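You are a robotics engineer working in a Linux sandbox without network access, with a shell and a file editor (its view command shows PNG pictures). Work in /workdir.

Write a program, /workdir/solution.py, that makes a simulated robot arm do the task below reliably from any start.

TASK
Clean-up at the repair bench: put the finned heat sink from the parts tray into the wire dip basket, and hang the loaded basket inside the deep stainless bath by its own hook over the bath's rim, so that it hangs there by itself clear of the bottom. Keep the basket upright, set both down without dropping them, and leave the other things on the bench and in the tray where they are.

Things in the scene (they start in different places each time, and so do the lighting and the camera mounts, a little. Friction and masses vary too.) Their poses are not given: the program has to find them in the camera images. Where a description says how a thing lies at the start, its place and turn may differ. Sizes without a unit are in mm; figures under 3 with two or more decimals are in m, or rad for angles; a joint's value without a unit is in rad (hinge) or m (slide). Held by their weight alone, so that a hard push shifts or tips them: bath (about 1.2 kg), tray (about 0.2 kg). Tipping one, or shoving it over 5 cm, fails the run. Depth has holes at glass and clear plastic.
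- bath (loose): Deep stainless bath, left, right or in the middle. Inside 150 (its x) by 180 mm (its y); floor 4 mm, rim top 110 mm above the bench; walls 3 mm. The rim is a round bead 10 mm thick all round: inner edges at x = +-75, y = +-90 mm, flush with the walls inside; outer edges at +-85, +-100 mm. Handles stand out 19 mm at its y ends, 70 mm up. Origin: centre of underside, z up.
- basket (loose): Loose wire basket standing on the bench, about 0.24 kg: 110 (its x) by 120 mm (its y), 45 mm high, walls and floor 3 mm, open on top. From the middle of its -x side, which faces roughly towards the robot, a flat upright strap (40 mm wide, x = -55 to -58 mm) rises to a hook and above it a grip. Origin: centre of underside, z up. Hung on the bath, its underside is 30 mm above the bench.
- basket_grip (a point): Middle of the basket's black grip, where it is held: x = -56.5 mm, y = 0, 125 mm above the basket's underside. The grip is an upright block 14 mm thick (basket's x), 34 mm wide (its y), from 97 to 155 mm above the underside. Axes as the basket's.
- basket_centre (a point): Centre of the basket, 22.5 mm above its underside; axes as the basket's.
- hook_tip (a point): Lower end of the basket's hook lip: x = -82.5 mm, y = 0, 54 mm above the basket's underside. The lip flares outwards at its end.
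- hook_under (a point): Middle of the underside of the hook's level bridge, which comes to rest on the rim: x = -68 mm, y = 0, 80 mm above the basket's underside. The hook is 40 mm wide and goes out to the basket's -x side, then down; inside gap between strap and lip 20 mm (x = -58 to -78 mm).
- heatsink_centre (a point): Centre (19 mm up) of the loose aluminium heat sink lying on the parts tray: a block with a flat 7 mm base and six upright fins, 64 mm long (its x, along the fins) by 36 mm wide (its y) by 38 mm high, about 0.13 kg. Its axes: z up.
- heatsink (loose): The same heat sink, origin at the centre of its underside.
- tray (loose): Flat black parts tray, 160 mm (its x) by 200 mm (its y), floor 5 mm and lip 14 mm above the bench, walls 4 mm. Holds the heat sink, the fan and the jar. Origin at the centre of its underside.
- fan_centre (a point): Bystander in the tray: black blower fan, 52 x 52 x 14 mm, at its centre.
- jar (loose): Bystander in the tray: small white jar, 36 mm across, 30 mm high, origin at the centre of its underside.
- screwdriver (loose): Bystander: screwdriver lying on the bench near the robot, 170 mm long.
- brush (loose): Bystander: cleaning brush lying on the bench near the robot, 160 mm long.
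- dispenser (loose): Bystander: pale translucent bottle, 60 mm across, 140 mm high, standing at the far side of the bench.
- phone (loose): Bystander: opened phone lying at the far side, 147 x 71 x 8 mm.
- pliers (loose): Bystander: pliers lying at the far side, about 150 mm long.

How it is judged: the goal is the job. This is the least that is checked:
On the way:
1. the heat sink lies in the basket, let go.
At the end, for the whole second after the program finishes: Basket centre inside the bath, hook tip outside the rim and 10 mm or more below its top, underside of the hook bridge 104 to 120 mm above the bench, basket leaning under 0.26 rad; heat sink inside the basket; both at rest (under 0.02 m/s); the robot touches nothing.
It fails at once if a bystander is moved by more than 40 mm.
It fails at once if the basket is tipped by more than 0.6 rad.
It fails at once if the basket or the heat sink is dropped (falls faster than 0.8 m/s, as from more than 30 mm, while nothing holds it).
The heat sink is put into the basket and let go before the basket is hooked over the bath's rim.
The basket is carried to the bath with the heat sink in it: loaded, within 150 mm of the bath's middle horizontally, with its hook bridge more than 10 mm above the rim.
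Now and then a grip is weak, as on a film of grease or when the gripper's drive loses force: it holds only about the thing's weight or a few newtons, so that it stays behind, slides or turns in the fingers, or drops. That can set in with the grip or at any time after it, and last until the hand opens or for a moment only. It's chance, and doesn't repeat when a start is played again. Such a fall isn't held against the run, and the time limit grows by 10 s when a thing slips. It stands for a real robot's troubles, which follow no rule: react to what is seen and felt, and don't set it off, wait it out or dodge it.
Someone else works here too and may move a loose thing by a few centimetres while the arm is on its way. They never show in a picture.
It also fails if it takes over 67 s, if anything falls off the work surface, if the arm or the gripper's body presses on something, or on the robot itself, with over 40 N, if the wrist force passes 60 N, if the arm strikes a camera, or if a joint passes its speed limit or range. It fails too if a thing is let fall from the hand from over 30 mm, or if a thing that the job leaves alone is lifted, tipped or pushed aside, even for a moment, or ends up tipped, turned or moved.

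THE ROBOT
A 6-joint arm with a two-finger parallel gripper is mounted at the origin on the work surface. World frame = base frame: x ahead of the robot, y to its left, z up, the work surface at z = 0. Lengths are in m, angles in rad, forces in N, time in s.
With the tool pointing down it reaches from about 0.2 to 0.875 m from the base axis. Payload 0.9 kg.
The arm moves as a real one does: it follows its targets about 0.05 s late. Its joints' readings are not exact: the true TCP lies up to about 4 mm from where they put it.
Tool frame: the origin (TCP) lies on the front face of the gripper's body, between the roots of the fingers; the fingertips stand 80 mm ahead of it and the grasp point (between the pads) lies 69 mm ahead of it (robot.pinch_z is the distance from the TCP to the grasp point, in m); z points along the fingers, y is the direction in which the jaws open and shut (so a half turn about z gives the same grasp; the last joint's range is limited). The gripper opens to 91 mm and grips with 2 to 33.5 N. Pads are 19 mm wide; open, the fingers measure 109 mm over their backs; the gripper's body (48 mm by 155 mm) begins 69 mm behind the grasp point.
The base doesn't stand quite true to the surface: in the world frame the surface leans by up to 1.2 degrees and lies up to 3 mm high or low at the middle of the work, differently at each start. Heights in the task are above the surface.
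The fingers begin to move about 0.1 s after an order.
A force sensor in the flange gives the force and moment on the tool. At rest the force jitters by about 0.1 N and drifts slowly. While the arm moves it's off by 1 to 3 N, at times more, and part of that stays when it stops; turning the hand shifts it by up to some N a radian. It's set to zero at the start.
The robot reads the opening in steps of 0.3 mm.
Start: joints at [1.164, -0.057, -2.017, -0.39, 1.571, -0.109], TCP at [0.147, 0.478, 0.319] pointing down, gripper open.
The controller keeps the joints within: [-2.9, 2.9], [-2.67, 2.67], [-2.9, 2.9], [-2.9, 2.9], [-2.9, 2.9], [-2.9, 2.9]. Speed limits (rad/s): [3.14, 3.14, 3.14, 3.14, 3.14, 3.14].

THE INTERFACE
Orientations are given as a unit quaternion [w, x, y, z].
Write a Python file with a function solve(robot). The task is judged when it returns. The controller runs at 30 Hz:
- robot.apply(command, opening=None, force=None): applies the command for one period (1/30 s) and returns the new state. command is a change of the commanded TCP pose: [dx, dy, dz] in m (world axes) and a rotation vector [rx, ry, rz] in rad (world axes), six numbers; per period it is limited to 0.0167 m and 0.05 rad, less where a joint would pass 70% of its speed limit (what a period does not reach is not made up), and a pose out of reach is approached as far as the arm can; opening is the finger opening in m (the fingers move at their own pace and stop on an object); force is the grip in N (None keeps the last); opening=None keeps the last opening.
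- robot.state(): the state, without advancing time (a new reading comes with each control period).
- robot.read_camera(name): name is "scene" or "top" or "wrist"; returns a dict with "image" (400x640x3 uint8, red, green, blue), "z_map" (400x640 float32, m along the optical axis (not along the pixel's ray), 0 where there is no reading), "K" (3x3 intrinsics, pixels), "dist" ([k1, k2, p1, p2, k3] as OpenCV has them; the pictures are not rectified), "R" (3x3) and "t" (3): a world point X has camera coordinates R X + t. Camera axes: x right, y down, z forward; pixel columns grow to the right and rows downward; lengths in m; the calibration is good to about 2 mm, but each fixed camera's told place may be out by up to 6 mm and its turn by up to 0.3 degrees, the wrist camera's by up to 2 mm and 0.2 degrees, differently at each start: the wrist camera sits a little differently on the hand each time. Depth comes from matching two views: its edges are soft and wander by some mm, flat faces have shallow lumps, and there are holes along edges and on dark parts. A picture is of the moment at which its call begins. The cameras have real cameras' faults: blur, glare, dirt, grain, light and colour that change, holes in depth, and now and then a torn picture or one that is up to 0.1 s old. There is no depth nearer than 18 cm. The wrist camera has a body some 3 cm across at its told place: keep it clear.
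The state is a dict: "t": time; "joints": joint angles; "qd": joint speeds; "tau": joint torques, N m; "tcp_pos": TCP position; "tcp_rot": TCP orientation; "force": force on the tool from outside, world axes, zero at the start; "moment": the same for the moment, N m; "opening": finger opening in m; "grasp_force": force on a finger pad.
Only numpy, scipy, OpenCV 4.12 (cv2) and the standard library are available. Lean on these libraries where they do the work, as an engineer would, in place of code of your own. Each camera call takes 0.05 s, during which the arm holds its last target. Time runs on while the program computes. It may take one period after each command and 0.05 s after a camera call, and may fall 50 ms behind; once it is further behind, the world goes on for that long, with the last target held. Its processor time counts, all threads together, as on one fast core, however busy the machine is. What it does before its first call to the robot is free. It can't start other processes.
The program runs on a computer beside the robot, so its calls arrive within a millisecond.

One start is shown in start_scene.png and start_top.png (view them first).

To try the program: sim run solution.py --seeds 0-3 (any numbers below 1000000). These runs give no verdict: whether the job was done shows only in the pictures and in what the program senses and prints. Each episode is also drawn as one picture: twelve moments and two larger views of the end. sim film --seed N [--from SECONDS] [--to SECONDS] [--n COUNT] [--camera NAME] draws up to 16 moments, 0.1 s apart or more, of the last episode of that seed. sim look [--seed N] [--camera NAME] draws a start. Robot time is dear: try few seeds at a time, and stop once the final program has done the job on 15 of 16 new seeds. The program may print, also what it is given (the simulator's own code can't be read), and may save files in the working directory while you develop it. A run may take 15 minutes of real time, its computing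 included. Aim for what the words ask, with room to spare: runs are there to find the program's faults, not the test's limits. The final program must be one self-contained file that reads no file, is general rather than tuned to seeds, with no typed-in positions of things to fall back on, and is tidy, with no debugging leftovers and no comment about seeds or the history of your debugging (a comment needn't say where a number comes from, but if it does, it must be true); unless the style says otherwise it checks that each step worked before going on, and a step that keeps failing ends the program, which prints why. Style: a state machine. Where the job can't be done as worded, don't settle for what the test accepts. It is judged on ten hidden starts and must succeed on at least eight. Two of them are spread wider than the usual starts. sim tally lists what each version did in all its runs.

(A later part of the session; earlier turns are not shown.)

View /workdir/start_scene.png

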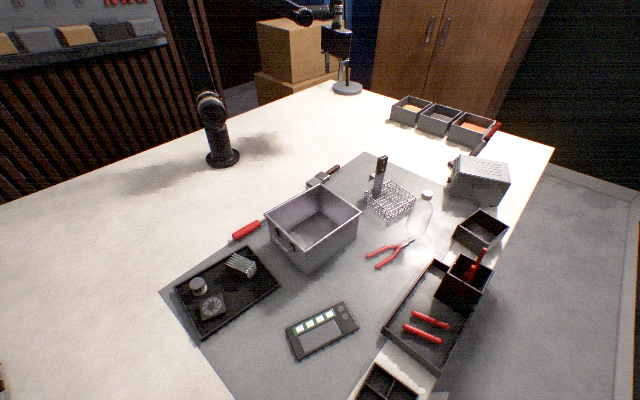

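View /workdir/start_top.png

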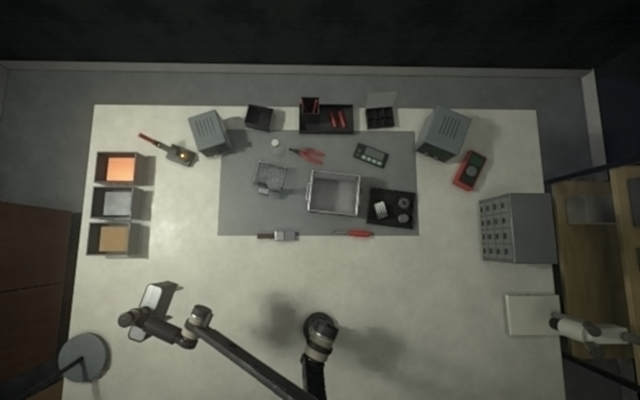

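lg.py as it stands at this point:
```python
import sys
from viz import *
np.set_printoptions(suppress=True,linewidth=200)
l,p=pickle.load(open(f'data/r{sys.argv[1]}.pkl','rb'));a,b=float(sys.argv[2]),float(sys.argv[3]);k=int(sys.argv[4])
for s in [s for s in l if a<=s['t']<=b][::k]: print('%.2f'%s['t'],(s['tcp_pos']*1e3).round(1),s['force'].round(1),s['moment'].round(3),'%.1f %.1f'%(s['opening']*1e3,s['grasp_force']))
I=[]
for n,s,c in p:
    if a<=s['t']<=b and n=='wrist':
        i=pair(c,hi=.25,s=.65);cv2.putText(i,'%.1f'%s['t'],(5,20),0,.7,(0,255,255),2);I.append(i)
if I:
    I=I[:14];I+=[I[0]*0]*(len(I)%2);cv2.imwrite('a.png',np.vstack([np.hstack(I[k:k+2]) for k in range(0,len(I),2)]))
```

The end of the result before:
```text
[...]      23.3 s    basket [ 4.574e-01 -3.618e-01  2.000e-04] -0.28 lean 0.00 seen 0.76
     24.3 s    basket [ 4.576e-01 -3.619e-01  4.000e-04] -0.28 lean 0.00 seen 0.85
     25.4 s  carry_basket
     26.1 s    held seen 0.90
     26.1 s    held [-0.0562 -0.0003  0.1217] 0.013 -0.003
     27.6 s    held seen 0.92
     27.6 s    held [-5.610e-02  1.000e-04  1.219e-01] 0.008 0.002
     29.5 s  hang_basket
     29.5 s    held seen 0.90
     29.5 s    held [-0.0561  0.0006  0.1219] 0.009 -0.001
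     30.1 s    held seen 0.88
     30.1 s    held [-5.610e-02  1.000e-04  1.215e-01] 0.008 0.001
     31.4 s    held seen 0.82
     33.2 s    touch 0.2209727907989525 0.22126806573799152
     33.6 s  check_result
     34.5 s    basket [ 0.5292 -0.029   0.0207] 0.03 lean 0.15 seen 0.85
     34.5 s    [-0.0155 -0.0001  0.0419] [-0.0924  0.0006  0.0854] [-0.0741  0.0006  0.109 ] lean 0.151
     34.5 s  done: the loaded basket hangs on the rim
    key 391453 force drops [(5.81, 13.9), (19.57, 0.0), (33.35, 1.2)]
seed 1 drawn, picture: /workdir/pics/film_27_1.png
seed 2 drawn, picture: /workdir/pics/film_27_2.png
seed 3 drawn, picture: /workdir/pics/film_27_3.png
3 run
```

```bash
cd /workdir; python3 lg.py 391453 5.5 6.6 1; python3 lg.py 389087 36.0 37.0 2; sim run inj.py --seeds 4-6 | grep -v "held"
```

```text
5.51 [458.4 414.8  98.8] [ 0.3 -2.6 -0.4] [-0.039  0.008 -0.018] 48.2 0.0
5.54 [458.4 414.8  98.8] [ 0.5 -2.6 -0.3] [-0.036 -0.003 -0.022] 43.5 0.0
5.58 [458.4 414.8  98.8] [ 0.3 -2.5 -0.3] [-0.034  0.005 -0.019] 38.5 0.0
5.61 [458.6 414.6  98.8] [ 2.4 -1.1 -1.9] [ 0.103 -0.175 -0.012] 35.7 33.0
5.64 [458.6 414.6  98.8] [ 0.7 -2.7 -0.6] [-0.006 -0.035 -0.021] 35.7 33.0
5.67 [458.6 414.6  98.8] [ 0.7 -3.  -0.2] [-0.047  0.029 -0.015] 35.7 33.0
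5.71 [458.6 414.6  98.8] [ 0.5 -2.5 -0.2] [-0.031  0.002 -0.017] 35.7 33.0
5.74 [458.6 414.6  98.8] [ 0.4 -2.7 -0. ] [-0.05   0.031 -0.019] 35.7 33.0
5.78 [458.6 414.6  98.8] [ 0.8 -2.7 -0.4] [-0.036  0.002 -0.014] 35.7 33.0
5.81 [458.6 414.7  98.8] [ 0.7 -2.7 -0.1] [-0.032 -0.007 -0.02 ] 36.0 13.9
5.84 [458.6 414.7  98.8] [ 0.7 -2.9 -0.3] [-0.015 -0.018 -0.019] 36.0 7.0
5.88 [458.5 414.7  98.8] [ 1.  -2.1 -0.7] [ 0.013 -0.054 -0.021] 36.0 5.9
5.91 [458.4 414.6  98.9] [ 0.1 -2.3 -1.6] [-0.    -0.03  -0.014] 36.0 5.7
5.94 [458.1 414.6  99.6] [ 0.8 -2.1 -1.7] [-0.005 -0.026 -0.029] 36.0 5.7
5.97 [457.9 414.6 101.2] [ 0.6 -1.4 -1.8] [ 0.064 -0.004 -0.017] 36.0 5.6
6.01 [457.7 414.4 103.7] [-0.6 -2.  -2.4] [ 0.047 -0.004 -0.012] 36.0 5.6
6.04 [457.5 414.2 107.2] [-0.2 -3.  -1.5] [ 0.027  0.002 -0.015] 36.0 5.6
6.08 [457.3 414.1 112. ] [ 0.2 -2.7 -2.2] [ 0.025  0.008 -0.013] 36.0 5.6
6.11 [457.3 414.  118. ] [ 0.4 -2.8 -1.4] [-0.015 -0.006 -0.015] 36.0 5.6
6.14 [457.1 413.9 125.1] [-0.  -3.8 -1.6] [-0.039  0.015 -0.017] 32.1 0.0
6.17 [457.1 413.9 133.5] [-0.4 -3.6 -1.8] [-0.027  0.02  -0.014] 22.2 0.0
6.21 [457.1 414.  142.8] [-0.8 -3.7 -0.2] [-0.06   0.039 -0.02 ] 12.2 0.0
6.24 [457.3 414.3 152.4] [-1.2 -1.9  0.5] [-0.039  0.021 -0.021] 6.1 0.0
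6.28 [457.6 414.6 160.9] [-0.1 -1.9 -0.1] [-0.037  0.01  -0.02 ] 3.0 0.0
6.31 [457.7 414.8 167.8] [-0.9 -1.4  0.2] [-0.029  0.017 -0.02 ] 1.4 0.0
6.34 [457.7 414.8 173. ] [-0.3 -2.5 -0.3] [-0.036  0.017 -0.023] 0.8 0.0
6.38 [457.7 414.9 176.6] [-0.  -1.9 -0.5] [-0.033  0.013 -0.014] 0.6 0.0
6.41 [457.6 414.8 178.6] [ 0.6 -2.   0.2] [-0.037  0.012 -0.023] 0.6 0.0
6.44 [457.5 414.8 179.1] [ 0.2 -2.4  0.1] [-0.023  0.007 -0.023] 0.6 0.0
6.47 [457.3 414.6 178.8] [-0.1 -2.8 -1. ] [-0.039  0.016 -0.022] 0.6 0.0
6.51 [457.3 414.6 178.8] [ 0.3 -2.4 -0. ] [-0.023 -0.002 -0.017] 2.2 0.0
6.54 [457.3 414.6 178.8] [ 0.1 -2.3 -0.5] [-0.033  0.006 -0.026] 5.5 0.0
6.58 [457.3 414.6 178.8] [ 0.1 -2.2 -0.5] [-0.035  0.008 -0.02 ] 9.7 0.0
36.02 [463.9 -47.2 190.6] [-0.5 -2.1  0.4] [-0.061  0.07  -0.015] 13.9 33.1
36.08 [463.9 -47.1 190.6] [-0.8 -1.1 -0.7] [-0.041  0.015 -0.018] 13.9 33.0
36.15 [463.9 -47.1 190.6] [-0.7 -1.  -0.5] [-0.026  0.02  -0.016] 13.9 33.0
36.22 [463.9 -47.1 190.6] [-0.8 -0.9 -0.8] [-0.012  0.003 -0.023] 13.9 16.5
36.28 [463.8 -47.2 190.7] [-0.3 -0.8 -1.9] [-0.092 -0.113 -0.021] 13.9 13.4
36.35 [463.5 -47.1 191.9] [-1.  -1.5 -1.7] [-0.113 -0.116 -0.031] 13.9 13.2
36.42 [463.4 -47.1 195.4] [-0.8 -1.6 -2.3] [-0.115 -0.099 -0.02 ] 13.9 13.2
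36.48 [463.5 -47.1 200.8] [-1.3 -1.7 -1.3] [-0.043 -0.021 -0.02 ] 13.9 13.2
36.55 [463.7 -47.  206.1] [-0.8 -0.7 -1.2] [ 0.014  0.042 -0.024] 13.9 13.2
36.62 [463.9 -46.8 209.7] [-1.4 -0.9 -1.2] [ 0.012  0.027 -0.025] 13.9 13.2
36.68 [463.9 -46.8 210.9] [-0.9 -0.9 -1.2] [-0.009 -0.021 -0.018] 13.9 13.2
36.75 [463.9 -46.8 210.9] [-0.5 -0.8 -0.9] [-0.019 -0.043 -0.016] 13.9 13.2
36.82 [463.9 -46.8 210.9] [-0.7 -0.6 -0.9] [-0.011 -0.025 -0.014] 13.9 13.2
36.88 [463.9 -46.8 210.9] [-0.8 -0.6 -0.8] [-0.007 -0.022 -0.013] 13.9 13.2
37.00 [463.9 -46.9 210.9] [-0.6 -0.2 -0.8] [ 0.002 -0.011 -0.01 ] 13.9 13.2
seed 4: ran (26.65 s, 1.13 s of it while the program computed)
  peaks (forces smoothed over 0.04 s; joint_speed as a share of its limit): {'wrist_N': 4.97, 'joint_speed': 0.38}
  printed:
      0.2 s  survey
      0.2 s  pick_sink
      3.3 s  sink [ 0.5635 -0.1748  0.0449] -1.01 err 0.0026
      4.3 s  sink [ 0.5634 -0.1743  0.045 ] -1.01 err 0.0016
      6.4 s  load_basket
      9.5 s    basket [ 0.5448 -0.002   0.0015] 0.08 lean 0.01 seen 0.89
     10.9 s    basket [ 0.5449 -0.0021  0.0018] 0.07 lean 0.02 seen 0.61
     13.3 s  pick_basket
     16.1 s    basket [ 0.5423 -0.0021  0.0019] 0.08 lean 0.00 seen 0.78
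     16.9 s    basket [ 0.5425 -0.0026  0.002 ] 0.08 lean 0.00 seen 0.82
     17.9 s    basket [ 0.5425 -0.0029  0.0019] 0.08 lean 0.01 seen 0.85
     19.1 s  carry_basket
     23.0 s  hang_basket
     23.5 s  hang_basket: the basket slipped out of the fingers
     23.5 s  find_basket
     24.7 s    basket [0.5089 0.2589 0.0219] -0.18 lean 0.15 seen 0.86
     24.7 s    [-0.0154  0.0015  0.0418] [-0.0924  0.0018  0.0851] [-0.0743  0.002   0.1087] lean 0.147
     24.7 s  check_result
     25.1 s    basket [0.5088 0.2594 0.0216] -0.18 lean 0.15 seen 0.85
     25.1 s    [-0.0156  0.002   0.0414] [-0.0925  0.0024  0.0847] [-0.0743  0.0024  0.1083] lean 0.148
     25.1 s  done: the loaded basket hangs on the rim
    key 387611 force drops [(13.18, 0.0), (22.79, 0.0)]
seed 5: ran (28.83 s, 0.68 s of it while the program computed)
  peaks (forces smoothed over 0.04 s; joint_speed as a share of its limit): {'wrist_N': 7.9, 'joint_speed': 0.38}
  printed:
      0.2 s  survey
      0.2 s  pick_sink
      2.5 s  sink [0.5104 0.1464 0.0434] 1.01 err 0.0020
      3.5 s  sink [0.5105 0.1464 0.0437] 1.03 err 0.0025
      5.6 s  load_basket
      8.6 s    basket [0.6098 0.345  0.0014] -0.25 lean 0.00 seen 0.90
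     10.1 s    basket [0.6095 0.3439 0.0017] -0.25 lean 0.01 seen 0.64
     12.5 s  pick_basket
     15.3 s    basket [0.6075 0.3459 0.0012] -0.25 lean 0.01 seen 0.83
     16.1 s    basket [0.6077 0.3457 0.0018] -0.25 lean 0.00 seen 0.78
     17.1 s    basket [0.6081 0.3458 0.0017] -0.25 lean 0.00 seen 0.85
     18.3 s  carry_basket
     23.5 s  hang_basket
     26.1 s    touch 0.26180718191203994 0.2616870316466887
     26.6 s  check_result
     27.3 s    basket [ 0.4695 -0.3365  0.0212] -0.09 lean 0.15 seen 0.69
     27.3 s    [-0.0153 -0.0013  0.0421] [-0.0922 -0.0008  0.0854] [-0.0741 -0.0006  0.109 ] lean 0.149
     27.3 s  done: the loaded basket hangs on the rim
    key 411243 force drops [(12.37, 0.0), (25.13, 0.0), (26.23, 0.9)]
seed 6: ran (26.42 s, 0.54 s of it while the program computed)
  peaks (forces smoothed over 0.04 s; joint_speed as a share of its limit): {'wrist_N': 3.98, 'joint_speed': 0.38}
  printed:
      0.1 s  survey
      0.1 s  pick_sink
      3.2 s  sink [ 0.683  -0.0475  0.0415] 0.14 err 0.0023
      4.2 s  sink [ 0.6836 -0.0473  0.0417] 0.18 err 0.0020
      6.3 s  load_basket
      8.6 s  load_basket: the heat sink slipped out of the fingers
      8.6 s  find_sink
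      9.1 s  pick_sink
     10.1 s  pick_basket
     12.2 s    basket [ 6.118e-01  1.806e-01 -5.000e-04] -0.53 lean 0.01 seen 0.68
     13.0 s    basket [ 6.127e-01  1.805e-01 -3.000e-04] -0.53 lean 0.01 seen 0.76
     14.0 s    basket [ 6.128e-01  1.808e-01 -2.000e-04] -0.53 lean 0.00 seen 0.85
     15.2 s  carry_basket
     19.8 s  hang_basket
     23.6 s    touch 0.21944361011848054 0.21956952629019266
     24.0 s  check_result
     24.9 s    basket [ 0.5093 -0.3253  0.0188] -0.05 lean 0.15 seen 0.78
     24.9 s    [-0.016   0.0003  0.0418] [-0.0927  0.0004  0.0856] [-0.0743  0.0006  0.1091] lean 0.154
     24.9 s  done: the loaded basket hangs on the rim
    key 407018 force drops [(8.14, 0.0), (23.73, 0.8)]
seed 4 drawn, picture: /workdir/pics/film_30_4.png
seed 5 drawn, picture: /workdir/pics/film_30_5.png
seed 6 drawn, picture: /workdir/pics/film_30_6.png
3 run
```

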